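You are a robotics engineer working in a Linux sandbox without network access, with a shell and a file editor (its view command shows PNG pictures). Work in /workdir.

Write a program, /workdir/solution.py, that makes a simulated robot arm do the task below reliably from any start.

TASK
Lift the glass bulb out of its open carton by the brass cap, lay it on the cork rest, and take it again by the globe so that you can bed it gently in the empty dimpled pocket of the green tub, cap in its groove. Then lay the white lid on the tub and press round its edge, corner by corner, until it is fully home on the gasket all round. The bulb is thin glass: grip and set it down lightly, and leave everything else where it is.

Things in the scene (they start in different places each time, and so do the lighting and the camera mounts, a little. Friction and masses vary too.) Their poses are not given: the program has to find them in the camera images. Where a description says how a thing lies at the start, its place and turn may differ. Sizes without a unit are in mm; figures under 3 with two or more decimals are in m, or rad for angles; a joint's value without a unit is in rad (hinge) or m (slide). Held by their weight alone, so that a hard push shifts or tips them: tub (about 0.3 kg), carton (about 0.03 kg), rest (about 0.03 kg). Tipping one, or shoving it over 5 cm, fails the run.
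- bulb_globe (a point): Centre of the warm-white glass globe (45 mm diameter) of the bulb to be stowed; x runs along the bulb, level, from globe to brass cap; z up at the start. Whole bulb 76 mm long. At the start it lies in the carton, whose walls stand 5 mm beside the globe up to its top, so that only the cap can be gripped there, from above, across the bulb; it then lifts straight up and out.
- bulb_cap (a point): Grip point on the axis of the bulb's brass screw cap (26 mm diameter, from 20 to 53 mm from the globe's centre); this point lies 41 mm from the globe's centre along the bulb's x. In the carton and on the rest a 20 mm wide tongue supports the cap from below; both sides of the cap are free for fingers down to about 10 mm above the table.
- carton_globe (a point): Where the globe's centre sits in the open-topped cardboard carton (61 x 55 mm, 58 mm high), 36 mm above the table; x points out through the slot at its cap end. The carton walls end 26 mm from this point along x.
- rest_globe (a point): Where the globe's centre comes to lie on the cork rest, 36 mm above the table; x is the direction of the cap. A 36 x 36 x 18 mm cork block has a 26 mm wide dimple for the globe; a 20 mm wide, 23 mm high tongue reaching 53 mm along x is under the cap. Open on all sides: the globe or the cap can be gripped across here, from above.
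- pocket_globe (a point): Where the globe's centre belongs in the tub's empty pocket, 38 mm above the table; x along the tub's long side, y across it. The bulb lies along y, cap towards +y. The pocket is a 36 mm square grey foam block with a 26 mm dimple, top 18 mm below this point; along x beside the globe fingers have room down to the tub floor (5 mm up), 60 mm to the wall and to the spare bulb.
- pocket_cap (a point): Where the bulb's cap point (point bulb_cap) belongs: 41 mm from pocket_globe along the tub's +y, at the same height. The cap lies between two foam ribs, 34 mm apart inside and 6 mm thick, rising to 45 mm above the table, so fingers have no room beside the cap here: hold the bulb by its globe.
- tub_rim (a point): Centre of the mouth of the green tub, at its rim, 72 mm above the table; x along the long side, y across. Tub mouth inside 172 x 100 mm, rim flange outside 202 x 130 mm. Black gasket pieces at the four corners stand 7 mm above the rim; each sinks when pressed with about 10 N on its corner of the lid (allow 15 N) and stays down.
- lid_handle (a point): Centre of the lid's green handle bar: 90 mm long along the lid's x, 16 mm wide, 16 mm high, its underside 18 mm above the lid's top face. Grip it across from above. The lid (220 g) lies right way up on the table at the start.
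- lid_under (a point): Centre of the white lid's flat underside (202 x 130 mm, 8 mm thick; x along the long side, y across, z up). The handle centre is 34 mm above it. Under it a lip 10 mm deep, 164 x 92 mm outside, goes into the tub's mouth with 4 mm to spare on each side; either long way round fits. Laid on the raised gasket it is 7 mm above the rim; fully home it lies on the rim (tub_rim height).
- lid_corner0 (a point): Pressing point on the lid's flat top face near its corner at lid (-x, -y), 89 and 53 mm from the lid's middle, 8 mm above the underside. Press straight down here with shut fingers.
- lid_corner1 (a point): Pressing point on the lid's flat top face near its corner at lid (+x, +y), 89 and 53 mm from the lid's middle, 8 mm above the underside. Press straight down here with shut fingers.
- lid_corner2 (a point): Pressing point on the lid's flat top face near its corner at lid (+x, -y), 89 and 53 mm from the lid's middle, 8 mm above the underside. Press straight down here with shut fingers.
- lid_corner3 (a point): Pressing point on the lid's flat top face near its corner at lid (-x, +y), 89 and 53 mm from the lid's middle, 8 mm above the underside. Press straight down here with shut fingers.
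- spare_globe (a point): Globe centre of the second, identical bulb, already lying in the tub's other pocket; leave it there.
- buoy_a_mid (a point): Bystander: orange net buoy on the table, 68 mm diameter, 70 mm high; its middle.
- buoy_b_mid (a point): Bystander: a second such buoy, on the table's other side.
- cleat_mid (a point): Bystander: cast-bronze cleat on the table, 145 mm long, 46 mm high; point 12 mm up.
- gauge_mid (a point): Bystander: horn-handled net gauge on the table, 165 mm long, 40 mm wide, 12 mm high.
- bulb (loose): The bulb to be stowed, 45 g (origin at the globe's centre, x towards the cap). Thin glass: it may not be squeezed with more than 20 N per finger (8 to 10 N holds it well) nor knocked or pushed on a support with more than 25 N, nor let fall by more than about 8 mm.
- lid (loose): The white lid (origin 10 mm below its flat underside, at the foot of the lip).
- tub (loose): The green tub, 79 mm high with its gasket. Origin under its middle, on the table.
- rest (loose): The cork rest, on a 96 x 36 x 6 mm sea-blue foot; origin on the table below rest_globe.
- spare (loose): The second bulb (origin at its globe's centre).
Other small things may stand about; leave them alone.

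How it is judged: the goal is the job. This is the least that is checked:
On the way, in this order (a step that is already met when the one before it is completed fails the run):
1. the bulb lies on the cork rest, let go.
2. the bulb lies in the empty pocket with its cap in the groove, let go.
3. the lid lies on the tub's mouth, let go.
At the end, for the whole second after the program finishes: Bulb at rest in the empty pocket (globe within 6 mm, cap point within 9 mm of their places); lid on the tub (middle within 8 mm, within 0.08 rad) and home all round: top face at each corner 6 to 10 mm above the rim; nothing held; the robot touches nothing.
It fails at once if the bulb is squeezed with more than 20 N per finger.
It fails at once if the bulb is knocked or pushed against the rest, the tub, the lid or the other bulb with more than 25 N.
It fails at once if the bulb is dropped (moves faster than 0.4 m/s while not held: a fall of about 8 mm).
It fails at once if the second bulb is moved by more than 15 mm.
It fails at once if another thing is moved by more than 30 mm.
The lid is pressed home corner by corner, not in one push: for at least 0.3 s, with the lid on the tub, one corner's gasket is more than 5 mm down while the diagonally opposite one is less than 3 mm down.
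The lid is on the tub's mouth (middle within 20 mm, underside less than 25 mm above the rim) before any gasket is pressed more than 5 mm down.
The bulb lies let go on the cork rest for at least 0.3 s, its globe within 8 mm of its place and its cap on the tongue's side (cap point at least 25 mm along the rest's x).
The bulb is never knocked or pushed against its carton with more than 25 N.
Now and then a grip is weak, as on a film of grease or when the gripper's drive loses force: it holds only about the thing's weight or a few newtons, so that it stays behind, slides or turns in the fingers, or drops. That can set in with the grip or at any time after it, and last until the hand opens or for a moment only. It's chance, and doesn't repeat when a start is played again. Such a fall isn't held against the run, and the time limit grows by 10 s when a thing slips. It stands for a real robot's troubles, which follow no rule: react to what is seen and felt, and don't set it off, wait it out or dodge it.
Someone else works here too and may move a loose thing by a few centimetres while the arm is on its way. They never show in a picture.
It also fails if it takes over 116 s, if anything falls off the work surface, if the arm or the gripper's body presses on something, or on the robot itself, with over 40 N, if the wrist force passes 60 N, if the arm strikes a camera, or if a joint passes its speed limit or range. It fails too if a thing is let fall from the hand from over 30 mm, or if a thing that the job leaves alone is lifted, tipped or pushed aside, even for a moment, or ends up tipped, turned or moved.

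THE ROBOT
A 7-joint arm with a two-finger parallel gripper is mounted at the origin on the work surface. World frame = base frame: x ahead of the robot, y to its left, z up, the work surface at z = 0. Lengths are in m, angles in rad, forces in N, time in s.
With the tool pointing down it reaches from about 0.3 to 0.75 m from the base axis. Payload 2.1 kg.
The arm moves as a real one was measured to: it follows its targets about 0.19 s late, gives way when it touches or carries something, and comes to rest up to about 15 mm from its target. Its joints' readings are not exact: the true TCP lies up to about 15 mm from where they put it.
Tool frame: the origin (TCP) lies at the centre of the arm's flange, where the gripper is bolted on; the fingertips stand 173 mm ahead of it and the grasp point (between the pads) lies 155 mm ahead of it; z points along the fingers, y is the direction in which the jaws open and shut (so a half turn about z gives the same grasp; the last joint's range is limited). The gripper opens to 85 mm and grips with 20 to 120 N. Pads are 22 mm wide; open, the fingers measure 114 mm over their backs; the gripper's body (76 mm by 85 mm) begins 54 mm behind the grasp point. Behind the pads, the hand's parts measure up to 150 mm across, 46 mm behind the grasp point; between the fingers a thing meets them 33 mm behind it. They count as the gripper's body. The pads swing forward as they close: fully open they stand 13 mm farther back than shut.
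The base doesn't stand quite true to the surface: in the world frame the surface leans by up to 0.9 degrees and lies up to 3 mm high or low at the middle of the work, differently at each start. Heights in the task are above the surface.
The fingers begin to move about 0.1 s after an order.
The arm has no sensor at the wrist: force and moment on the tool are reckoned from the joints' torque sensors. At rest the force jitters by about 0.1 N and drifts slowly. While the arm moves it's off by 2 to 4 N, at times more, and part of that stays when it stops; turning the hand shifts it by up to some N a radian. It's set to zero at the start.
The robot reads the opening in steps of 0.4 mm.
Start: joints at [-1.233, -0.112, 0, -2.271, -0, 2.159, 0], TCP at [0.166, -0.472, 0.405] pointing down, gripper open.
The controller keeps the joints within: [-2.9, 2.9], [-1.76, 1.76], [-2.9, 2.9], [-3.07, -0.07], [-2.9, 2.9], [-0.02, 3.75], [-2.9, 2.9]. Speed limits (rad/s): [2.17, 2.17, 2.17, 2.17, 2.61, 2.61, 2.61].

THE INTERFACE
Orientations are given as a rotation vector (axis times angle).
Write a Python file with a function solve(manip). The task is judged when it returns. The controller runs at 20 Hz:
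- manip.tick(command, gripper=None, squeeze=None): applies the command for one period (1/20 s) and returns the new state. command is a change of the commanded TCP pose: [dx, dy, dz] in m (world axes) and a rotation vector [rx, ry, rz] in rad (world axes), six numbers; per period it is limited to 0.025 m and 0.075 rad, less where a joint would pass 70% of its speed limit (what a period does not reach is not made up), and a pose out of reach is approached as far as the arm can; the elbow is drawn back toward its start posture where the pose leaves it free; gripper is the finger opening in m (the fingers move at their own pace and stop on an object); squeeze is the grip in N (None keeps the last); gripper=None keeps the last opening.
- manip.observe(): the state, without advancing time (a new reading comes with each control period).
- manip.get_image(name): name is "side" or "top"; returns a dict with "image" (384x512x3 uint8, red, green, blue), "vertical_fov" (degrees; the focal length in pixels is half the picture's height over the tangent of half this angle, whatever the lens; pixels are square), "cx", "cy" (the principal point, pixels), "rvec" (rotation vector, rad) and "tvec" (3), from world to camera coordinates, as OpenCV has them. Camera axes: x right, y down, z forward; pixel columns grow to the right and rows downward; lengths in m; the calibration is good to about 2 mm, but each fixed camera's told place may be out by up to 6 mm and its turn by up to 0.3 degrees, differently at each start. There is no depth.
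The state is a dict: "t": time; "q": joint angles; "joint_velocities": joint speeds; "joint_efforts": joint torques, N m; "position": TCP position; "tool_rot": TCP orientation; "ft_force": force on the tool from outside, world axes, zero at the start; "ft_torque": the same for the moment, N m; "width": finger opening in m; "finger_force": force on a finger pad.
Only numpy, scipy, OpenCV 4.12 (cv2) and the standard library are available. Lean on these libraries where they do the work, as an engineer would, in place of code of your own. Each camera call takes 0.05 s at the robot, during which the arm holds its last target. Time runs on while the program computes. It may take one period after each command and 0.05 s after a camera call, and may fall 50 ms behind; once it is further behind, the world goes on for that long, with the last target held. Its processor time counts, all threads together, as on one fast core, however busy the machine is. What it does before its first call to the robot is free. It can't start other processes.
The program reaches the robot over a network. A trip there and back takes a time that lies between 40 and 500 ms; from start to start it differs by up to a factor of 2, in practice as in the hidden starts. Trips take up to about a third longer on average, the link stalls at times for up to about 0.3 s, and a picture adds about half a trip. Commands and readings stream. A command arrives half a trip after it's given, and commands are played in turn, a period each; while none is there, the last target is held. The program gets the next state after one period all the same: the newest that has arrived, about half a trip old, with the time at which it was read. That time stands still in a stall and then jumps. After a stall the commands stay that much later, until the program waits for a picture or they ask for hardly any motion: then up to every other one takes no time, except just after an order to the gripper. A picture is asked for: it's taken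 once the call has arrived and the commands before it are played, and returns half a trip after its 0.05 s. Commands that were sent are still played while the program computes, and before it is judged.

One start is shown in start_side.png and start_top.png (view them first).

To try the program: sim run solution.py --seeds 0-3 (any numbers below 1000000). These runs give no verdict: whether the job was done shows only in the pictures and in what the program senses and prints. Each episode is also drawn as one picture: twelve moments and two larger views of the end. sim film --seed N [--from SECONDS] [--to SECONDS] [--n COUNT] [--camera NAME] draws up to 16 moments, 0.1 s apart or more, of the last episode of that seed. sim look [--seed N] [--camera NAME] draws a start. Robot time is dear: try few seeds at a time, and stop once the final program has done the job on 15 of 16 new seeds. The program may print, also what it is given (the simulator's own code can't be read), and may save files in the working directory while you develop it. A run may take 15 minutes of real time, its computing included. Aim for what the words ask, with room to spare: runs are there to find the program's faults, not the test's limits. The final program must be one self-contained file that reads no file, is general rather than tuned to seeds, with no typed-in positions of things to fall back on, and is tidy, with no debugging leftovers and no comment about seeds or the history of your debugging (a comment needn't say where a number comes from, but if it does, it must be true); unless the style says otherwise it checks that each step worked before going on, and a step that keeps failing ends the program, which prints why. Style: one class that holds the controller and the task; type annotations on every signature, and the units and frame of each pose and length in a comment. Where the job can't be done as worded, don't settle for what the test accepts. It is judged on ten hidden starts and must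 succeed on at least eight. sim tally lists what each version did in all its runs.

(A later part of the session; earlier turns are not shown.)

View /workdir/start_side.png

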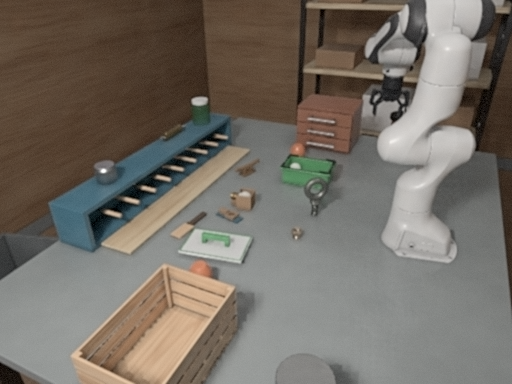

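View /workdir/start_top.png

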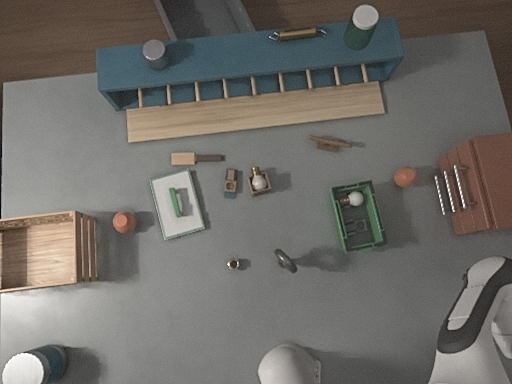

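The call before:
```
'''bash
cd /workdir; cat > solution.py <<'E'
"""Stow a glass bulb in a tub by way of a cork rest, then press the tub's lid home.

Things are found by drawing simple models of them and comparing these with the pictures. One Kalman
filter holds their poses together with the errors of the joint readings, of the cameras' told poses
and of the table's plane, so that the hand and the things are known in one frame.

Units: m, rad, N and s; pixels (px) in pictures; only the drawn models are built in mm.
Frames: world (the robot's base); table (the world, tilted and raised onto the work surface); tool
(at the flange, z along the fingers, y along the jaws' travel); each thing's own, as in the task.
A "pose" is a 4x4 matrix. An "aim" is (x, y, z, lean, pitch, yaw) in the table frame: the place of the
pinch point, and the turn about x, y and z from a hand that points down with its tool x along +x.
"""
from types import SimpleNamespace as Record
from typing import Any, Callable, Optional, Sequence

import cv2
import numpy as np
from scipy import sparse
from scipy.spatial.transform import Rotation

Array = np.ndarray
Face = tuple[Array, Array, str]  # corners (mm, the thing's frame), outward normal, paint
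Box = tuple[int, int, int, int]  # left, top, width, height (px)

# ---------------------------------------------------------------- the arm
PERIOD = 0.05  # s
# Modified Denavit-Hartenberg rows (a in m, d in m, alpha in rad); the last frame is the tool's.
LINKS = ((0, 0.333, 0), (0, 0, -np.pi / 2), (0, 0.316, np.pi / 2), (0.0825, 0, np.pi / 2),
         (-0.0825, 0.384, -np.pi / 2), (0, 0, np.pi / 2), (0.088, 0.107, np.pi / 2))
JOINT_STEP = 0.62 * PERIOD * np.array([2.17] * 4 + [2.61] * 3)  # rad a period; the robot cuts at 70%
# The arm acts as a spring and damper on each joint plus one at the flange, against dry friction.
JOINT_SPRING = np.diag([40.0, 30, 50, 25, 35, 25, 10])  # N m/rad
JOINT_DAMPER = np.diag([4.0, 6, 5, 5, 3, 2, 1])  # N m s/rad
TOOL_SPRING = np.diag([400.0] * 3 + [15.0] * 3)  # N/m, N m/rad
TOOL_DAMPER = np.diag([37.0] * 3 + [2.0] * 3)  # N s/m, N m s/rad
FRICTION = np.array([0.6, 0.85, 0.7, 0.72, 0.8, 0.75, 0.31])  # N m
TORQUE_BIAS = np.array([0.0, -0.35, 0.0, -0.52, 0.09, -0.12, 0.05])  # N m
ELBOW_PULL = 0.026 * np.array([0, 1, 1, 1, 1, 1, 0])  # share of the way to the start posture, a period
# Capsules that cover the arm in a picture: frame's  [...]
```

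        self.estimate = self.estimate - gain @ now
        self.covariance = self.covariance - gain @ spread @ gain.T
        shift = pose_aim(self.tool(self.posture)) - before  # the arm stays; only the name of its place changes
        self.aim, self.trail = self.aim + shift, [aim + shift for aim in self.trail]
        return True

    def learn_fit(self, camera: str, fit: Record, where: Callable[[Array], Array]) -> bool:
        """Use a fit of something whose pose in the table frame is where(estimate)."""
        def error(estimate: Array) -> Array:
            pixels = project(self.view(camera, estimate), apply(where(estimate), fit.points))
            return fit.to_values @ (pixels.ravel() - fit.pixels)
        return self.learn(error, fit.noise)

    # ------------------------------------------------------------ seeing
    def take_pictures(self) -> None:
        """Take both pictures; the arm should be still."""
        for name in ("top", "side"):
            shot = self.manip.get_image(name)
            self.state = self.manip.observe()
            image = np.asarray(shot["image"])
            if name not in self.pictures:
                self.anchors[name] = np.linalg.inv(pose(shot["tvec"], shot["rvec"]))
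                self.pictures[name] = Record(
                    name=name, image=image, plate=image.copy(), centre=np.array([shot["cx"], shot["cy"]]),
                    focal=len(image) / 2 / np.tan(np.radians(shot["vertical_fov"]) / 2))
                self.pictures[name].tone = table_tone(self.view(name))
            self.pictures[name].image, self.pictures[name].q = image, np.array(self.state["q"])
        # The robot goes on drawing its elbow back while no commands come.
        moves = jacobian(link_frames(self.posture))
        self.posture += (np.eye(7) - np.linalg.pinv(moves) @ moves) @ (self.state["q"] - self.posture)

    def arm_pixels(self, view: Record, q: Array, with_hand: bool = True) -> Array:
        """The pixels that the arm covers at these joint readings."""
        covered = np.zeros(view.image.shape[:2], np.uint8)
        frames = np.linalg.inv(self.table()) @ link_frames(q + self.estimate[JOINTS])
        for link, start, end, radius in ARM_HULL:
            points = apply(frames[link], np.linspace(start, end, 8))
            for pixel, seen in zip(project(view, points), apply(view.frame, points)):
                size = view.focal * radius * np.linalg.norm(seen) / seen[2] ** 2 + 2
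                cv2.circle(covered, np.rint(pixel).astype(int).tolist(), int(size), 1, -1)
        hand = with_hand and silhouette(view, model(hand_faces(self.state["width"])), frames[-1])
        return (covered > 0) | hand

    def free_pixels(self, view: Record, name: str) -> Array:
        """The pixels in which neither the arm nor another thing can hide this one."""
        def distance(thing: str) -> float:
            middle = apply(self.where(thing, view.q), MODELS[thing].points).mean(0)
            return float(np.linalg.norm(apply(view.frame, middle)))

        hidden = self.arm_pixels(view, view.q)
        for other in MODELS:
            if other == name or other not in self.anchors or name == self.held or (name, other) == ("bulb", "tub"):
                continue
            if other in (self.held, "bulb") or distance(other) < distance(name):
                hidden |= silhouette(view, MODELS[other], self.where(other, view.q))
        return ~hidden

    def sight(self, name: str, camera: str, reach: int, poses: Optional[list[Array]] = None) -> Optional[Record]:
        """Fit a thing within reach px of where it should be; None if the camera sees too little of it."""
        view = self.view(camera)
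        where, free = self.where(name, view.q), self.free_pixels(view, name)
        own = silhouette(view, MODELS[name], where)
        if (own & free).sum() < max(0.15 * own.sum(), 100):
            return None
        held = name == self.held
        axes = BETWEEN_PADS if held and name == "bulb" else ALONG_TABLE
        fit = locate(view, MODELS[name], poses or [where], axes, reach, free, held)
        fit.moved = np.sqrt(2 * np.mean((project(view, apply(where, fit.points)).ravel() - fit.pixels) ** 2))  # px
        fit.good = fit.explained > 0.55
        return fit

    def measure(self, name: str, camera: str, reach: int) -> bool:
        """Improve the estimate of a thing from one picture, if it shows there."""
        fit, q = self.sight(name, camera, reach), self.pictures[camera].q
        return bool(fit and fit.good and self.learn_fit(camera, fit, lambda estimate: self.where(name, q, estimate)))

    def measure_arm(self) -> bool:
        """Improve the estimate from the wrist's disc, seen from above, and the empty hand, seen from the side."""
        top, seen = self.view("top"), False
        wrist = np.r_[top.q[:6], 0]
        edge = apply(self.tool(wrist), WRIST_DISC)
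        shift = find_disc(top, edge, 14)
        if shift is not None:
            middle = project(top, edge).mean(0) + shift
            seen = self.learn(lambda estimate: project(self.view("top", estimate), apply(
                self.tool(wrist, estimate), WRIST_DISC)).mean(0) - middle, 0.2 ** 2 * np.eye(2))
        if self.held:
            return seen
        side = self.view("side")
        tool = self.tool(side.q)
        across = side.frame[:3, :3] @ tool[:3, :3]  # the camera's axes in the tool frame
        axes = np.array([[*across[0], 0, 0, 0], [*across[1], 0, 0, 0], [0, 0, 0, *across[2]]])
        fit = locate(side, model(hand_faces(self.state["width"])), [tool], axes, 6, np.ones(side.image.shape[:2]), True)
        fit.noise += np.diag([0.1, 0.1, 4])  # the links are only sketched, which spoils the turn most
        return fit.explained > 0.7 and self.learn_fit("side", fit, lambda estimate: self.tool(side.q, estimate)) and seen

    def look(self) -> bool:
        """Stop, take pictures and learn what they say of the arm. Tells whether the arm was made out."""
        self.wait(self.delay * PERIOD / 2 + 0.1)
        self.take_pictures()
        seen = self.measure_arm()
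        for camera, picture in self.pictures.items():
            view = self.view(camera)
            hidden = self.arm_pixels(view, view.q)
            if self.held:
                hidden |= silhouette(view, MODELS[self.held], self.where(self.held))
            clear = cv2.dilate(np.uint8(hidden), np.ones((15, 15), np.uint8)) == 0
            picture.plate[clear] = picture.image[clear]
        return seen

    def find(self, name: str) -> None:
        """Find a thing anywhere on the table in the latest pictures."""
        top = self.view("top")
        score, where = search_table(top, name, ~self.arm_pixels(top, top.q), False)
        if score < 0.15:
            raise RuntimeError(f"the {name} is nowhere to be seen")
        self.anchor(name, where, ON_TABLE)
        if not self.measure(name, "top", 3):
            raise RuntimeError(f"what looks most like the {name} does not fit its shape")

    def step_aside(self, point: Array, radius: float) -> None:
        """Swing about the base just far enough for the top camera to see a disc (m, table frame), and look."""
        view = self.view("top")
        ring = np.vstack([circle(r, 24) for r in np.linspace(0, radius, 4)]) + point
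        columns, rows = np.clip(project(view, ring), 0, np.array(view.image.shape[1::-1]) - 1).astype(int).T
        bearing = np.arctan2(self.aim[1], self.aim[0])
        for goal in sorted(np.arange(-1.2, 0.85, 0.08), key=lambda angle: abs(angle - bearing)):
            if not self.arm_pixels(view, self.posture + (goal - bearing) * np.eye(7)[0])[rows, columns].any():
                break
        distance = min(np.hypot(*self.aim[:2]), 0.62)
        height = max(self.aim[2], CARRY["lid"])
        self.move(at_height(self.aim, height))
        self.move(aim_at((distance * np.cos(goal), distance * np.sin(goal), height), self.aim[5] + goal - bearing))
        self.look()

    def find_again(self, name: str) -> None:
        """Get out of the top camera's way and find a thing that may have been moved."""
        self.step_aside(self.where(name)[:3, 3], np.abs(MODELS[name].points[:, :2]).max() + 0.04)
        self.find(name)
        self.measure(name, "side", 3)

    def in_place(self, name: str) -> Optional[bool]:
        """Whether the latest pictures show a thing where it was; None if neither shows enough of it."""
        for camera in ("top", "side"):
            fit = self.sight(name, camera, 10)
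            if fit and fit.good:
                return bool(fit.moved < 1.2)
        return False if fit else None

    def approach(self, name: str, hover: Callable[[], Array]) -> None:
        """Go to an aim over a thing, following the thing if someone moves it meanwhile."""
        for attempt in range(ATTEMPTS):
            self.move(hover())
            self.look()
            verdict = self.in_place(name)
            if verdict or (verdict is None and attempt > 0):
                return
            print(f"{self.state['t']:.1f} s: the {name} is {'hidden' if verdict is None else 'not where it was'}")
            self.find_again(name)
        raise RuntimeError(f"the {name} is never where it was last seen")

    # ------------------------------------------------------------ moving
    def reached(self) -> Array:
        """The aim that the latest joint readings amount to."""
        return pose_aim(self.tool(self.state["q"]))

    def tick(self, aim: Array, trimmed: Sequence[float] = (1, 1, 1, 1, 1, 1)) -> None:
        """Follow an aim for one period, leading the arm by what its friction and damping will hold back."""
        self.aim, self.trail = aim, self.trail[-self.delay - 3:] + [aim]
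        lever = np.array([1, 1, 1, 0.1, 0.1, 0.1])  # m per m and m per rad
        error = self.trail[max(0, len(self.trail) - 1 - self.delay)] - self.reached()
        error -= np.clip(error, -0.0003 / lever, 0.0003 / lever)
        calm = 1 / (1 + (np.ptp(self.trail, axis=0) * lever / 0.002) ** 2)
        calm[[0, 1, 3, 4, 5]] *= min(calm[[0, 1, 5]])
        self.trim += 0.4 / self.delay * calm * trimmed * error
        self.trim = np.clip(self.trim, -0.008 / lever, 0.008 / lever)

        goal = self.table() @ aim_pose(aim + self.trim)
        posture = self.posture
        for pull in (ELBOW_PULL * (self.start_posture - posture), np.zeros(7)):
            frames = link_frames(posture + self.estimate[JOINTS])
            moves = jacobian(frames)
            posture = posture + pull + np.linalg.pinv(moves) @ (twist(frames[-1], goal) - moves @ pull)
        step, self.posture = posture - self.posture, posture
        self.slide = np.clip(self.slide + step / 0.001, -1, 1)
        press = np.array([0, 0, -self.push])
        torque = (FRICTION * self.slide + TORQUE_BIAS + moves.T @ np.r_[press, np.cross(FINGERTIP * goal[:3, 2], press)]
                  + 0.8 * (JOINT_DAMPER + moves.T @ TOOL_DAMPER @ moves) @ step / PERIOD)
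        lead = np.linalg.solve(JOINT_SPRING + moves.T @ TOOL_SPRING @ moves, torque)

        # The robot drops what exceeds its limits, so stay inside them and send the rest next time.
        command = twist(self.commanded, link_frames(posture + lead)[-1])
        command /= max(1, np.linalg.norm(command[:3]) / 0.024, np.linalg.norm(command[3:]) / 0.072,
                       np.max(np.abs(np.linalg.pinv(moves) @ command) / JOINT_STEP))
        self.commanded = pose(self.commanded[:3, 3] + command[:3],
                              (Rotation.from_rotvec(command[3:]) * Rotation.from_matrix(self.commanded[:3, :3])).as_rotvec())
        self.state = self.manip.tick(command, self.opening, self.squeeze)
        if self.held and self.state["width"] < self.held_width - 0.006:
            raise RuntimeError(f"the {self.held} slipped out of the fingers")

    def wait(self, duration: float, trimmed: Sequence[float] = (1, 1, 1, 1, 1, 1)) -> None:
        for _ in range(round(duration / PERIOD)):
            self.tick(self.aim, trimmed)

    def move(self, goal: Array, speed: float = 0.33) -> None:
        """Move to an aim at up to a speed (m/s). Long moves swing round the base, well out from it."""
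        start = self.aim
        ends = np.array([[np.hypot(*aim[:2]), np.arctan2(aim[1], aim[0]), *aim[2:]] for aim in (start, goal)])
        change = ends[1] - ends[0]
        bulge = max(0.0, 0.53 - ends[:, 0].mean()) if abs(change[1]) > 0.6 else 0.0  # m
        length = np.linalg.norm([change[0], change[1] * (ends[:, 0].max() + bulge), change[2]])
        cruise = max(length / speed, np.linalg.norm(change[3:]) / 1.15, abs(change[5] - change[1]) / 1.35)  # s
        ramp = np.clip(np.sqrt(cruise * 0.4), 0.15, 0.45)  # s
        count = round((max(cruise, ramp) + ramp) / PERIOD)
        times = (np.arange(count) + 0.5) * PERIOD
        pace = np.sin(np.pi / 2 * np.minimum(np.minimum(times, times[::-1]) / ramp, 1)) ** 2
        for share in np.cumsum(pace) / pace.sum():
            radius, bearing, *others = ends[0] + share * change
            radius += bulge * np.sin(np.pi * share)
            self.tick(np.r_[radius * np.cos(bearing), radius * np.sin(bearing), others])

    def settle(self) -> None:
        """Wait until the pinch point is within a millimetre or so of its aim."""
        for count in range(30):
            error = np.abs(self.aim - self.reached())
            if count >= self.delay and np.all(error < (0.0011, 0.0011, 0.002, 0.02, 0.02, 0.012)):
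                return
            self.tick(self.aim)
        if error[:3].max() > 0.004:
            raise RuntimeError("the hand does not get to its aim")

    def lower(self, goal: Array, enough: float) -> float:
        """Set down what is held at an aim, until it pushes back with enough force (N).

        Gives the height (m) above the aim at which it came to rest.
        """
        self.move(at_height(goal, goal[2] + 0.014), 0.16)
        self.settle()
        forces: list[float] = []
        for height in np.r_[np.arange(0.014, -0.010, -0.0007), [-0.010] * self.delay]:
            self.tick(at_height(goal, goal[2] + height), (height > 0.005, height > 0.005, 0, 0, 0, 0))
            forces.append(self.state["ft_force"][2])
            # The force reading shifts as the arm starts to move, so count from its least value after that.
            moving = forces[self.delay + 2:]
            if len(moving) > 3 and np.mean(moving[-2:]) - np.convolve(moving, np.ones(3) / 3, "valid").min() > enough:
                break
        else:
            raise RuntimeError(f"nothing bears the {self.held} where it should be set down")
        landed = self.reached()[2]
        self.tick(at_height(goal, landed - 0.001), np.zeros(6))
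        return float(landed - goal[2])

    def grip(self, name: str, size: float, squeeze: float) -> None:
        """Shut the fingers on a part of a thing that is size (m) across, and check that they have it."""
        self.opening, self.squeeze = 0.0, squeeze
        widths = []
        for _ in range(40):
            self.tick(self.aim, np.zeros(6))
            widths.append(self.state["width"])
            if len(widths) > self.delay + 4 and np.ptp(widths[-4:]) < 0.0005 and widths[-1] < widths[0] - 0.002:
                break
        if abs(widths[-1] - size) > 0.004:
            raise RuntimeError(f"the fingers shut to {1000 * widths[-1]:.0f} mm on the {name}, not {1000 * size:.0f} mm")
        self.held, self.held_width = name, widths[-1]

    def let_go(self, opening: float) -> None:
        """Open the fingers to an opening (m); what they held stays where it is."""
        if self.held:
            self.anchor(self.held, self.where(self.held), ON_TABLE)
        self.held, self.opening = None, opening
        for _ in range(30):
            self.tick(self.aim, np.zeros(6))
            if self.state["width"] > opening - 0.003:
                return
        raise RuntimeError("the fingers do not open")

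    def lean_clear(self, point: Array, yaw: float, opening: float) -> Array:
        """The aim at a point of the bulb (m, table frame), leaning as needed to keep the hand off the tub."""
        hand = model(hand_faces(opening)).points
        into_tub = np.linalg.inv(self.where("tub"))

        def clearance(aim: Array) -> float:
            outside = np.abs(apply(into_tub @ aim_pose(aim), hand)) - (0.101, 0.065, 0.079)
            return min(0.012, float(np.linalg.norm(np.maximum(outside, 0), axis=1).min()))

        return max((aim_at(point, yaw, lean) for lean in (0, 0.12, -0.12, 0.24, -0.24, 0.36, -0.36)), key=clearance)

    # ------------------------------------------------------------ the bulb
    def bulb_aim(self, bulb: Array, along: float, bound_for: str, opening: float) -> Array:
        """The aim for gripping a bulb (pose in the table frame) at along (m) from its globe's centre."""
        point, seat = apply(bulb, (along, 0, 0)), self.seat(bound_for)
        flip = min((0, np.pi), key=lambda turn: max(abs(off_radial(point, heading(bulb) + turn)),
                                                    abs(off_radial(seat[:3, 3], heading(seat) + turn))))
        return self.lean_clear(point, heading(bulb) + flip, opening)

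    def pick_bulb(self, bound_for: str) -> None:
        """Lift the bulb: out of the carton by its cap, from anywhere else by its globe."""
        along, size, opening = (CAP_GRIP, 0.026, 0.044) if self.bulb_seat == "carton" else (0.0, 0.045, 0.062)

        def bulb() -> Array:
            return self.seat(self.bulb_seat) if self.bulb_seat else self.where("bulb")

        def target() -> Array:
            return self.bulb_aim(bulb(), along, bound_for, opening)

        self.opening = opening
        if self.bulb_seat == "carton":
            self.approach("carton", lambda: at_height(target(), 0.095))
        elif np.linalg.norm((target() - self.aim)[:3]) > 0.05:
            self.move(at_height(target(), CARRY["tub"]))
        if self.aim[2] > target()[2] + 0.02:
            self.move(at_height(target(), self.aim[2]))
            self.settle()
        self.move(target(), 0.12)
        self.settle()
        self.grip("bulb", size, BULB_SQUEEZE)
        # The pads centre the bulb and lay it square; its place along them and its droop stay as they were.
        cap = np.linalg.solve(self.tool(self.state["q"]), bulb())
        upright = pose(cap[:3, 3] * (1, 0, 1), (np.pi, 0, 0) if cap[0, 0] > 0 else (0, np.pi, 0))
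        self.anchor("bulb", upright, (0.002, 0.0003, 0.002, 0, 0.03, 0.01))
        self.bulb_seat = None
        self.move(at_height(self.aim, CARRY[bound_for]), 0.16)

    def measure_held_bulb(self) -> None:
        """See how the bulb sits between the pads: a weak grip lets it slide and droop."""
        tool, was = self.tool(self.pictures["side"].q), self.local("bulb")
        pivot, lower_end = pose((0, 0, PINCH)), np.sign(apply(was, (0.015, 0, 0))[0])
        droops = [pivot @ pose(turn=(0, -lower_end * angle, 0)) @ np.linalg.inv(pivot) @ was for angle in np.arange(-0.4, 1.7, 0.2)]
        fit = self.sight("bulb", "side", 2, [tool @ droop for droop in droops])
        if not fit or not fit.good:
            return
        if fit.moved > 1.5:
            print(f"{self.state['t']:.1f} s: the bulb has shifted in the fingers")
            self.anchor("bulb", np.linalg.solve(tool, fit.pose), (0.005, 0.0003, 0.005, 0, 0.2, 0.01))
        self.learn_fit("side", fit, lambda estimate: self.where("bulb", self.pictures["side"].q, estimate))

    def laying_path(self, name: str, opening: float) -> list[Array]:
        """Aims that put the held bulb's lower end on its seat and swing it level about that end."""
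        seat, bulb = self.seat(name), self.local("bulb")
        yaw = heading(seat) + (0 if bulb[0, 0] * bulb[2, 2] ** 2 - bulb[0, 2] * bulb[2, 0] * -bulb[1, 1] > 0 else np.pi)
        yaw = heading(seat) + (0 if bulb[1, 1] < 0 else np.pi)
        droop = np.arctan2(bulb[2, 0], -bulb[2, 2])  # rad, cap below globe
        end = np.array([CAP_END if droop > 0 else 0, 0, 0])
        to_pinch = apply(np.linalg.inv(bulb), (0, 0, PINCH)) - end  # m, bulb frame
        points = [apply(seat @ pose(end, (0, angle, 0)), to_pinch)
                  for angle in np.linspace(droop, 0, 1 + int(abs(droop) / 0.15))[:-1].tolist() + [0]]
        lean = 0.0 if name == "tub" else self.lean_clear(points[-1], yaw, opening)[3]
        return [aim_at(point, yaw, lean) for point in points]

    def lay_bulb(self, name: str) -> None:
        """Lay the held bulb on the rest or in the tub's pocket and open the fingers."""
        opening = 0.056 if name == "tub" else 0.062
        self.approach(name, lambda: at_height(self.laying_path(name, opening)[-1], CARRY[name]))
        self.measure_held_bulb()
        *swing, goal = self.laying_path(name, opening)
        self.move(at_height((swing or [goal])[0], self.aim[2]))
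        for aim in swing:
            if aim[2] > goal[2] + 0.014:
                self.move(aim, 0.06)
        height = self.lower(goal, 3.0)
        print(f"{self.state['t']:.1f} s: the bulb met the {name} {1000 * height:+.1f} mm from the expected height")
        if height > 0.006:
            raise RuntimeError(f"the bulb does not go down onto its seat on the {name}")
        self.let_go(opening)
        self.bulb_seat = name
        self.anchor("bulb", self.seat(name), ON_TABLE)

    def find_bulb(self) -> None:
        """Find the bulb after a mishap, and see whether it lies on a seat."""
        self.anchors.pop("bulb", None)
        self.step_aside(np.array([0.52, 0, 0]), 0.3)
        self.find("tub")
        top = self.view("top")
        free = ~(self.arm_pixels(top, top.q) | silhouette(top, MODELS["bulb"], self.where("tub") @ level(*SPARE, np.pi / 2)))
        raise NotImplementedError

    def stow_bulb(self) -> None:
        """Take the bulb from wherever it is to the pocket, by way of the rest if it has not lain there yet."""
        if not self.rested:
            if not self.held:
                self.pick_bulb("rest")
            self.lay_bulb("rest")
            self.wait(0.2, np.zeros(6))
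            self.rested = True
        if not self.held:
            self.pick_bulb("tub")
        self.lay_bulb("tub")
        self.move(at_height(self.aim, CARRY["lid"]), 0.2)

    # ------------------------------------------------------------ the lid
    def lid_aim(self) -> Array:
        """The aim for gripping the handle, the way round that needs the least turn to the tub."""
        lid, tub = self.where("lid"), heading(self.where("tub"))
        return aim_at(apply(lid, (0, 0, HANDLE_GRIP)), wrap(tub, np.pi) + wrap(heading(lid) - tub, np.pi))

    def pick_lid(self) -> None:
        self.opening = 0.05
        self.approach("lid", lambda: at_height(self.lid_aim(), self.lid_aim()[2] + 0.08))
        self.move(at_height(self.lid_aim(), self.aim[2]))
        self.move(self.lid_aim(), 0.16)
        self.settle()
        self.grip("lid", 0.016, LID_SQUEEZE)
        middle = np.linalg.solve(self.tool(self.state["q"]), self.where("lid"))[:3, 3]
        self.anchor("lid", pose(middle * (1, 0, 1), (np.pi, 0, 0)), (0.003, 0.0005, 0.0015, 0.005, 0.01, 0.008))
        self.move(at_height(self.aim, CARRY["lid"]), 0.2)

    def lid_on_tub(self) -> Array:
        """The aim at which the held lid lies on the raised gasket."""
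        tub = self.where("tub")
        lid = level(*tub[:2, 3], LID_RAISED, wrap(heading(tub), np.pi))
        return pose_aim(lid @ np.linalg.inv(self.local("lid")))

    def lay_lid(self) -> None:
        self.approach("tub", lambda: at_height(self.lid_on_tub(), CARRY["lid"]))
        if not any([self.measure("lid", camera, 4) for camera in ("top", "side")]):
            raise RuntimeError("the lid cannot be made out in the hand")
        goal = self.lid_on_tub()
        self.move(at_height(goal, self.aim[2]))
        height = self.lower(goal, 4.0)
        print(f"{self.state['t']:.1f} s: the lid met the tub {1000 * height:+.1f} mm from the expected height")
        self.let_go(0.04)
        self.move(at_height(self.aim, 0.15), 0.2)

    def press_corner(self, corner: Sequence[float], force: float) -> float:
        """Press a corner (m, tub frame) with a force (N). Gives the lid's height there above home (m)."""
        home = aim_at(apply(self.where("tub"), (*corner, LID_HOME_TOP + FINGERTIP - PINCH)), self.aim[5])
        self.move(at_height(home, max(self.aim[2], home[2] + 0.022)))
        self.move(at_height(home, home[2] + 0.014), 0.2)
        for share in np.linspace(0, 1, 17)[1:]:
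            self.push = force * max(0.0, 1.4 * share - 0.4)
            self.tick(at_height(home, home[2] + 0.014 * (1 - share)), np.zeros(6))
        self.wait(0.35 + self.delay * PERIOD, np.zeros(6))
        height = self.reached()[2] - home[2]
        for self.push in np.linspace(force, 0, 5)[1:]:
            self.tick(self.aim, np.zeros(6))
        self.move(at_height(home, home[2] + 0.022), 0.2)
        return float(height)

    def press_lid(self) -> None:
        self.opening = 0.0
        heights = [self.press_corner(corner, 16.0) for corner in CORNERS]
        print(f"{self.state['t']:.1f} s: corners at {np.round(1000 * np.array(heights), 1)} mm above home")
        self.move(at_height(self.aim, 0.16))

    # ------------------------------------------------------------ the job
    def survey(self) -> None:
        """Find everything, and take a first look at the hand on the way to the carton."""
        self.take_pictures()
        self.delay = int(np.clip(round((self.state["t"] - 0.05) / 2.5 / PERIOD + 1.5), 3, 12))
        names = ("tub", "lid", "carton", "rest")
        for name in names:
            self.find(name)
        for name in names:
            self.measure(name, "side", 6)
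        self.opening = 0.06
        carton = self.where("carton")[:3, 3]
        bearing = np.arctan2(carton[1], carton[0]) - 0.3
        self.move(aim_at((0.52 * np.cos(bearing), 0.52 * np.sin(bearing), CARRY["tub"]), -1.0))
        self.look()

    def run(self) -> None:
        self.survey()
        self.stow_bulb()
        self.pick_lid()
        self.lay_lid()
        self.press_lid()
        self.step_aside(self.where("tub")[:3, 3], 0.13)


def solve(manip: Any) -> None:
    BulbPacker(manip).run()
E
sed -i '/bulb\[0, 0\] \* bulb\[2, 2\]/d' solution.py
cat > dev/t1.py <<'E'
import sys;sys.path.insert(0,'/workdir')
from util import starts,save,grid,pickle,glob
import solution as S, numpy as np, cv2, time
np.set_printoptions(precision=1,suppress=True,linewidth=220)
class Fake:
    def __init__(s,im): s.im=im
    def observe(s): return s.im['s']
    def get_image(s,n): return s.im[n]
old=S.BulbPacker.sight
def sight(self,name,camera,*a,**k):
    f=old(self,name,camera,*a,**k)
    print(f'{name[:4]}/{camera[0]}:',f and '%.2f %.2f %.1f'%(f.score,f.explained,f.moved),end=' ');return f
S.BulbPacker.sight=sight
ol=S.BulbPacker.learn
def learn(self,e,n):
    r=ol(self,e,n);print('ok |' if r else 'REJ |',end=' ');return r
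S.BulbPacker.learn=learn
def boot(im):
    b=S.BulbPacker(Fake(im));b.take_pictures();names=("tub","lid","carton","rest")
    for n in names: b.find(n)
    for n in names: b.measure(n,'side',6)
    return b
if __name__=='__main__':
  for i,s in enumerate(starts()):
    t=time.process_time();print(i,end=' ');b=boot(s);print('%.2fs'%(time.process_time()-t))
  tiles=[]
  for f in sorted(glob.glob('probe2_*.pkl')):
    ims=pickle.load(open(f,'rb'))[1];b=boot(ims[0]);print();b.wait=lambda *a:None
    for n,im in enumerate(ims[1:]):
        if n in(4,8): continue
        b.manip.im=im;p0=S.pose_aim(b.tool(im['s']['q']));t=time.process_time();b.look();t=time.process_time()-t
        print(n,'%.2fs'%t,(S.pose_aim(b.tool(im['s']['q']))-p0)*1e3,end=' ')
        print([b.in_place(k) for k in('rest','carton')])
        if len(tiles)<12 and n%2:
            for c in('top','side'):
                v=b.view(c);m=b.arm_pixels(v,v.q);t=v.image.copy();t[cv2.Canny(m.astype(np.uint8)*255,50,100)>0]=(255,0,0);tiles.append(t)
  save('/tmp/a.png',grid(tiles,4))
E
cd dev; OMP_NUM_THREADS=1 python3 t1.py
```

View /tmp/a.png

```text
0 tub/t: 0.79 0.88 2.1 ok | lid/t: 0.73 0.91 0.9 ok | cart/t: 0.51 0.87 1.3 ok | rest/t: 0.41 0.86 1.0 ok | tub/s: 0.76 0.77 0.7 ok | lid/s: 0.72 0.95 0.8 ok | cart/s: 0.53 0.96 0.5 ok | rest/s: 0.52 0.94 0.3 ok | 1.37s
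1 tub/t: 0.86 0.94 3.4 ok | lid/t: 0.73 0.95 2.5 ok | cart/t: 0.53 0.88 0.5 ok | rest/t: 0.51 0.85 0.7 ok | tub/s: 0.86 0.96 2.5 ok | lid/s: 0.77 0.95 2.5 ok | cart/s: 0.74 0.94 0.3 ok | rest/s: 0.69 0.98 0.5 ok | 0.79s
2 tub/t: 0.81 0.93 2.3 ok | lid/t: 0.56 0.86 3.4 ok | cart/t: 0.50 0.86 1.2 ok | rest/t: 0.49 0.87 1.7 ok | tub/s: 0.81 0.84 1.0 ok | lid/s: 0.73 0.97 1.7 ok | cart/s: 0.74 0.94 0.1 ok | rest/s: 0.72 0.97 0.3 ok | 0.66s
3 tub/t: 0.76 0.93 1.7 ok | lid/t: 0.73 0.91 2.4 ok | cart/t: 0.53 0.91 1.2 ok | rest/t: 0.36 0.82 0.5 ok | tub/s: 0.77 0.94 1.4 ok | lid/s: 0.67 0.82 0.4 ok | cart/s: 0.68 0.94 0.8 ok | rest/s: 0.39 0.96 1.1 ok | 0.58s
4 tub/t: 0.84 0.95 1.7 ok | lid/t: 0.61 0.79 2.1 ok | cart/t: 0.49 0.80 0.7 ok | rest/t: 0.45 0.82 1.4 ok | tub/s: 0.82 0.96 0.9 ok | lid/s: 0.77 0.95 0.7 ok | cart/s: 0.77 0.94 0.4 ok | rest/s: 0.71 0.97 0.2 ok | 0.56s
5 tub/t: 0.75 0.87 2.7 ok | lid/t: 0.76 0.90 0.9 ok | cart/t: 0.57 0.90 0.7 ok | rest/t: 0.41 0.88 0.5 ok | tub/s: 0.77 0.90 1.0 ok | lid/s: 0.74 0.97 1.1 ok | cart/s: 0.48 0.97 0.5 ok | rest/s: 0.31 0.89 2.0 ok | 0.70s
6 tub/t: 0.82 0.90 2.7 ok | lid/t: 0.70 0.88 2.1 ok | cart/t: 0.60 0.75 1.5 ok | rest/t: 0.52 0.82 1.2 ok | tub/s: 0.75 0.96 0.6 ok | lid/s: 0.83 0.98 1.1 ok | cart/s: 0.68 0.87 1.1 ok | rest/s: 0.75 0.97 0.2 ok | 0.69s
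7 tub/t: 0.68 0.88 5.3 ok | lid/t: 0.68 0.88 1.3 ok | cart/t: 0.67 0.91 0.9 ok | rest/t: 0.51 0.85 0.6 ok | tub/s: 0.46 0.91 1.3 ok | lid/s: 0.82 0.98 0.3 ok | cart/s: 0.69 0.96 0.2 ok | rest/s: 0.73 0.96 0.7 ok | 0.79s
8 tub/t: 0.78 0.91 2.9 ok | lid/t: 0.72 0.88 1.8 ok | cart/t: 0.49 0.81 0.8 ok | rest/t: 0.53 0.83 1.1 ok | tub/s: 0.81 0.96 1.8 ok | lid/s: 0.82 0.98 0.7 ok | cart/s: 0.65 0.92 0.4 ok | rest/s: 0.73 0.96 0.3 ok | 0.86s
9 tub/t: 0.74 0.87 3.4 ok | lid/t: 0.73 0.90 1.3 ok | cart/t: 0.53 0.85 1.0 ok | rest/t: 0.44 0.90 1.4 ok | tub/s: 0.83 0.91 4.1 ok | lid/s: 0.81 0.95 0.6 ok | cart/s: 0.68 0.96 0.4 ok | rest/s: 0.73 0.95 0.5 ok | 0.75s
10 tub/t: 0.79 0.89 3.5 ok | lid/t: 0.67 0.87 1.4 ok | cart/t: 0.59 0.93 1.6 ok | rest/t: 0.47 0.85 1.4 ok | tub/s: 0.75 0.97 2.3 ok | lid/s: 0.79 0.96 1.4 ok | cart/s: 0.80 0.96 0.4 ok | rest/s: 0.71 0.97 0.3 ok | 0.66s
11 tub/t: 0.82 0.94 1.6 ok | lid/t: 0.64 0.85 1.6 ok | cart/t: 0.46 0.80 1.8 ok | rest/t: 0.49 0.81 1.0 ok | tub/s: 0.74 0.94 4.1 ok | lid/s: 0.77 0.97 0.5 ok | cart/s: 0.71 0.92 0.2 ok | rest/s: 0.72 0.96 0.2 ok | 0.67s
12 tub/t: 0.77 0.93 2.0 ok | lid/t: 0.70 0.90 2.4 ok | cart/t: 0.50 0.94 1.5 ok | rest/t: 0.54 0.88 1.1 ok | tub/s: 0.84 0.89 1.8 ok | lid/s: 0.80 0.95 0.8 ok | cart/s: 0.30 0.88 0.7 ok | rest/s: 0.65 0.96 0.2 ok | 0.70s
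13 tub/t: 0.75 0.91 3.0 ok | lid/t: 0.73 0.92 1.8 ok | cart/t: 0.57 0.86 0.7 ok | rest/t: 0.49 0.87 0.7 ok | tub/s: 0.88 0.93 3.3 ok | lid/s: 0.71 0.91 0.5 ok | cart/s: 0.65 0.94 0.3 ok | rest/s: 0.49 0.96 0.7 ok | 0.64s
14 tub/t: 0.77 0.89 2.1 ok | lid/t: 0.70 0.93 2.3 ok | cart/t: 0.59 0.88 1.1 ok | rest/t: 0.48 0.81 0.5 ok | tub/s: 0.90 0.91 1.4 ok | lid/s: 0.80 0.97 0.5 ok | cart/s: 0.69 0.91 0.5 ok | rest/s: 0.72 0.96 0.2 ok | 0.56s
15 tub/t: 0.75 0.89 2.8 ok | lid/t: 0.68 0.89 1.4 ok | cart/t: 0.58 0.86 1.0 ok | rest/t: 0.49 0.86 1.6 ok | tub/s: 0.82 0.95 1.8 ok | lid/s: 0.68 0.97 1.7 ok | cart/s: 0.59 0.95 0.8 ok | rest/s: 0.69 0.95 0.6 ok | 0.58s
tub/t: 0.84 0.95 1.7 ok | lid/t: 0.61 0.79 2.1 ok | cart/t: 0.49 0.80 0.7 ok | rest/t: 0.45 0.82 1.4 ok | tub/s: 0.82 0.96 0.9 ok | lid/s: 0.77 0.95 0.7 ok | cart/s: 0.77 0.94 0.4 ok | rest/s: 0.71 0.97 0.2 ok | 
ok | ok | 0 0.08s [-2.1 -0.8 -3.6  4.6  4.3 -5.3] rest/t: 0.44 0.82 0.2 cart/t: 0.46 0.77 0.1 [True, True]
ok | ok | 1 0.07s [ 0.1  1.  -1.5  1.2  0.3  0.1] rest/t: 0.40 0.82 0.2 cart/t: 0.41 0.77 0.2 [True, True]
ok | ok | 2 0.07s [-0.4 -0.9 -0.2 -1.7 -0.2 -1.4] rest/t: None rest/s: 0.66 0.96 0.2 cart/t: None cart/s: 0.74 0.94 0.1 [True, True]
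ok | ok | 3 0.07s [-0.3  0.   0.1  0.3  0.9 -0.9] rest/t: None rest/s: 0.67 0.96 0.2 cart/t: None cart/s: 0.75 0.93 0.1 [True, True]
ok | ok | 5 0.07s [-0.7  0.2 -0.   1.8  0.5 -0. ] rest/t: 0.14 0.71 2.2 cart/t: 0.48 0.78 0.1 [False, True]
ok | ok | 6 0.09s [-0.1 -0.2  0.4  0.4 -0.2  0.1] rest/t: 0.40 0.81 0.1 cart/t: 0.24 0.76 0.4 [True, True]
ok | ok | 7 0.07s [-0.3 -0.1  0.2  0.4  0.7  0. ] rest/t: 0.22 0.83 0.4 cart/t: 0.50 0.79 0.1 [True, True]
ok | ok | 9 0.12s [-0.1  0.1 -0.1 -0.3  0.3  0.2] rest/t: 0.25 0.85 0.2 cart/t: 0.36 0.82 0.5 [True, True]
ok | ok | 10 0.11s [-0.   0.1 -0.1  0.3  0.1 -0.1] rest/t: None rest/s: 0.71 0.96 0.2 cart/t: None cart/s: 0.76 0.94 0.1 [True, True]
ok | ok | 11 0.08s [-0.   0.1  0.1  0.4  0.6 -1. ] rest/t: 0.44 0.83 0.1 cart/t: 0.49 0.78 0.2 [True, True]
ok | ok | 12 0.10s [-0.  -0.   0.  -0.1 -0.   0.1] rest/t: None rest/s: 0.68 0.97 0.2 cart/t: 0.29 0.90 0.2 [True, True]
tub/t: 0.79 0.88 2.1 ok | lid/t: 0.73 0.91 0.9 ok | cart/t: 0.51 0.87 1.3 ok | rest/t: 0.41 0.86 1.0 ok | tub/s: 0.76 0.77 0.7 ok | lid/s: 0.72 0.95 0.8 ok | cart/s: 0.53 0.96 0.5 ok | rest/s: 0.52 0.94 0.3 ok | 
ok | ok | 0 0.14s [ 0.9 -0.4  1.6 -1.5 -2.1 -1.9] rest/t: 0.44 0.84 0.0 cart/t: 0.45 0.86 0.2 [True, True]
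ok | ok | 1 0.09s [ 2.4  1.1  3.4 -7.5  2.8  2.9] rest/t: 0.42 0.86 0.0 cart/t: 0.45 0.86 0.2 [True, True]
ok | ok | 2 0.13s [-2.2  0.4 -2.9 -1.7  7.3 -1.4] rest/t: None rest/s: 0.40 0.94 0.1 cart/t: None cart/s: 0.51 0.96 0.3 [True, True]
ok | ok | 3 0.09s [-0.2 -0.3 -0.4  0.3  1.6 -2.2] rest/t: None rest/s: 0.49 0.95 0.2 cart/t: None cart/s: 0.52 0.96 0.2 [True, True]
ok | ok | 5 0.06s [-0.9  0.1 -0.8  2.7  0.8 -1.3] rest/t: 0.41 0.85 0.0 cart/t: 0.47 0.86 0.2 [True, True]
ok | ok | 6 0.09s [-0.3 -0.1  0.1  1.1  0.1 -0.3] rest/t: 0.40 0.83 0.1 cart/t: 0.46 0.86 0.3 [True, True]
ok | ok | 7 0.07s [ 0.3 -1.2  1.   0.5  0.4 -0.4] rest/t: 0.44 0.86 0.0 cart/t: 0.48 0.86 0.2 [True, True]
ok | ok | 9 0.06s [-0.2  0.1 -0.2 -0.2  0.5  0. ] rest/t: 0.39 0.83 0.1 cart/t: 0.46 0.86 0.2 [True, True]
ok | ok | 10 0.06s [ 0.1  0.  -0.  -0.1  0.7 -0.1] rest/t: 0.20 0.76 1.9 cart/t: None cart/s: 0.51 0.96 0.3 [False, True]
ok | ok | 11 0.11s [-0.4  0.3 -0.3 -0.3  0.9 -0.7] rest/t: 0.43 0.86 0.0 cart/t: 0.50 0.86 0.3 [True, True]
ok | ok | 12 0.10s [-0.1 -0.  -0.1 -0.2  0.3  0.1] rest/t: 0.39 0.83 0.1 cart/t: 0.46 0.87 0.2 [True, True]
tub/t: 0.76 0.93 1.7 ok | lid/t: 0.73 0.91 2.4 ok | cart/t: 0.53 0.91 1.2 ok | rest/t: 0.36 0.82 0.5 ok | tub/s: 0.77 0.94 1.4 ok | lid/s: 0.67 0.82 0.4 ok | cart/s: 0.68 0.94 0.8 ok | rest/s: 0.39 0.96 1.1 ok | 
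ok | ok | 0 0.10s [ 1.4 -2.5  3.4 -5.2 -5.8 -4.2] rest/t: 0.36 0.82 0.2 cart/t: 0.51 0.91 0.2 [True, True]
ok | ok | 1 0.10s [-0.5  0.7 -1.6  2.7  1.   0.5] rest/t: 0.34 0.83 0.2 cart/t: 0.48 0.91 0.3 [True, True]
ok | ok | 2 0.10s [-0.3  0.3 -0.5 -0.3  1.1  0.2] rest/t: None rest/s: 0.16 0.90 4.6 cart/t: 0.33 0.90 0.5 [False, True]
ok | ok | 3 0.11s [-0.5  0.1  0.   1.2  2.1 -0.6] rest/t: 0.04 0.85 12.0 cart/t: None cart/s: 0.68 0.94 0.2 [False, True]
ok | ok | 5 0.09s [-0.8  0.2 -0.1  2.9  0.2 -0.2] rest/t: None rest/s: 0.18 0.92 4.6 cart/t: None cart/s: 0.69 0.94 0.3 [False, True]
ok | ok | 6 0.09s [-0.4  0.1 -0.8  1.7  1.3 -0.2] rest/t: 0.13 0.72 7.8 cart/t: 0.12 0.75 1.4 [False, False]
ok | ok | 7 0.10s [-0.1 -0.1 -0.1  0.   0.6  0.1] rest/t: 0.17 0.70 7.7 cart/t: 0.52 0.91 0.3 [False, True]
ok | ok | 9 0.10s [-0.2  0.1 -0.1 -0.5  0.4  0.1] rest/t: None rest/s: 0.17 0.92 4.5 cart/t: None cart/s: 0.68 0.94 0.3 [False, True]
ok | ok | 10 0.08s [ 0.3  0.1 -0.3  0.4  0.8 -0.1] rest/t: None rest/s: 0.17 0.92 3.7 cart/t: None cart/s: 0.68 0.94 0.4 [False, True]
ok | ok | 11 0.08s [-0.4  0.1  0.   0.   1.2 -0.8] rest/t: 0.04 0.93 8.2 cart/t: None cart/s: 0.59 0.93 0.5 [False, True]
ok | ok | 12 0.10s [-0.1 -0.  -0.  -0.1  0.2  0. ] rest/t: None rest/s: 0.17 0.95 4.1 cart/t: None cart/s: 0.69 0.94 0.3 [False, True]
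tub/t: 0.81 0.93 2.3 ok | lid/t: 0.56 0.86 3.4 ok | cart/t: 0.50 0.86 1.2 ok | rest/t: 0.49 0.87 1.7 ok | tub/s: 0.81 0.84 1.0 ok | lid/s: 0.73 0.97 1.7 ok | cart/s: 0.74 0.94 0.1 ok | rest/s: 0.72 0.98 0.3 ok | 
ok | ok | 0 0.08s [ 0.9 -0.8 -0.3 -0.3 -1.9 -2.7] rest/t: 0.41 0.78 0.3 cart/t: 0.41 0.82 0.3 [True, True]
ok | ok | 1 0.08s [-1.2 -0.9 -1.1  2.5  0.2 -2. ] rest/t: 0.46 0.81 0.3 cart/t: 0.36 0.79 0.7 [True, True]
ok | ok | 2 0.10s [-0.1 -0.1 -0.1 -0.8 -0.2 -0.3] rest/t: None rest/s: 0.69 0.97 3.5 cart/t: None cart/s: 0.73 0.94 0.1 [False, True]
ok | ok | 3 0.12s [-0.4  0.   0.4  0.9  2.1 -1.6] rest/t: None rest/s: 0.71 0.96 3.4 cart/t: 0.44 0.84 0.7 [False, True]
ok | ok | 5 0.11s [-0.8 -0.   0.1  2.5  0.2 -0.7] rest/t: 0.51 0.83 5.8 cart/t: 0.37 0.87 0.8 [False, True]
ok | ok | 6 0.10s [-0.1 -0.1 -0.2  0.2  0.2 -0.1] rest/t: 0.42 0.82 5.8 cart/t: 0.20 0.81 0.3 [False, True]
ok | ok | 7 0.12s [-0.4  0.3  0.1  0.9  1.3 -0.1] rest/t: 0.49 0.83 5.9 cart/t: 0.50 0.86 0.4 [False, True]
ok | ok | 9 0.11s [-0.2 -0.1  0.  -0.7  0.2 -0.1] rest/t: 0.46 0.77 5.8 cart/t: None cart/s: 0.74 0.93 0.2 [False, True]
ok | ok | 10 0.10s [ 0.   0.3 -0.1  0.4  0.3 -0.3] rest/t: 0.11 0.65 8.5 cart/t: None cart/s: 0.74 0.93 0.2 [False, True]
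ok | ok | 11 0.13s [-0.4  0.1 -0.  -0.5  0.9 -0.4] rest/t: 0.51 0.84 5.9 cart/t: 0.50 0.86 0.4 [False, True]
ok | ok | 12 0.11s [-0.1 -0.   0.  -0.1  0.2  0. ] rest/t: 0.44 0.83 5.9 cart/t: None cart/s: 0.74 0.94 0.1 [False, True]
```

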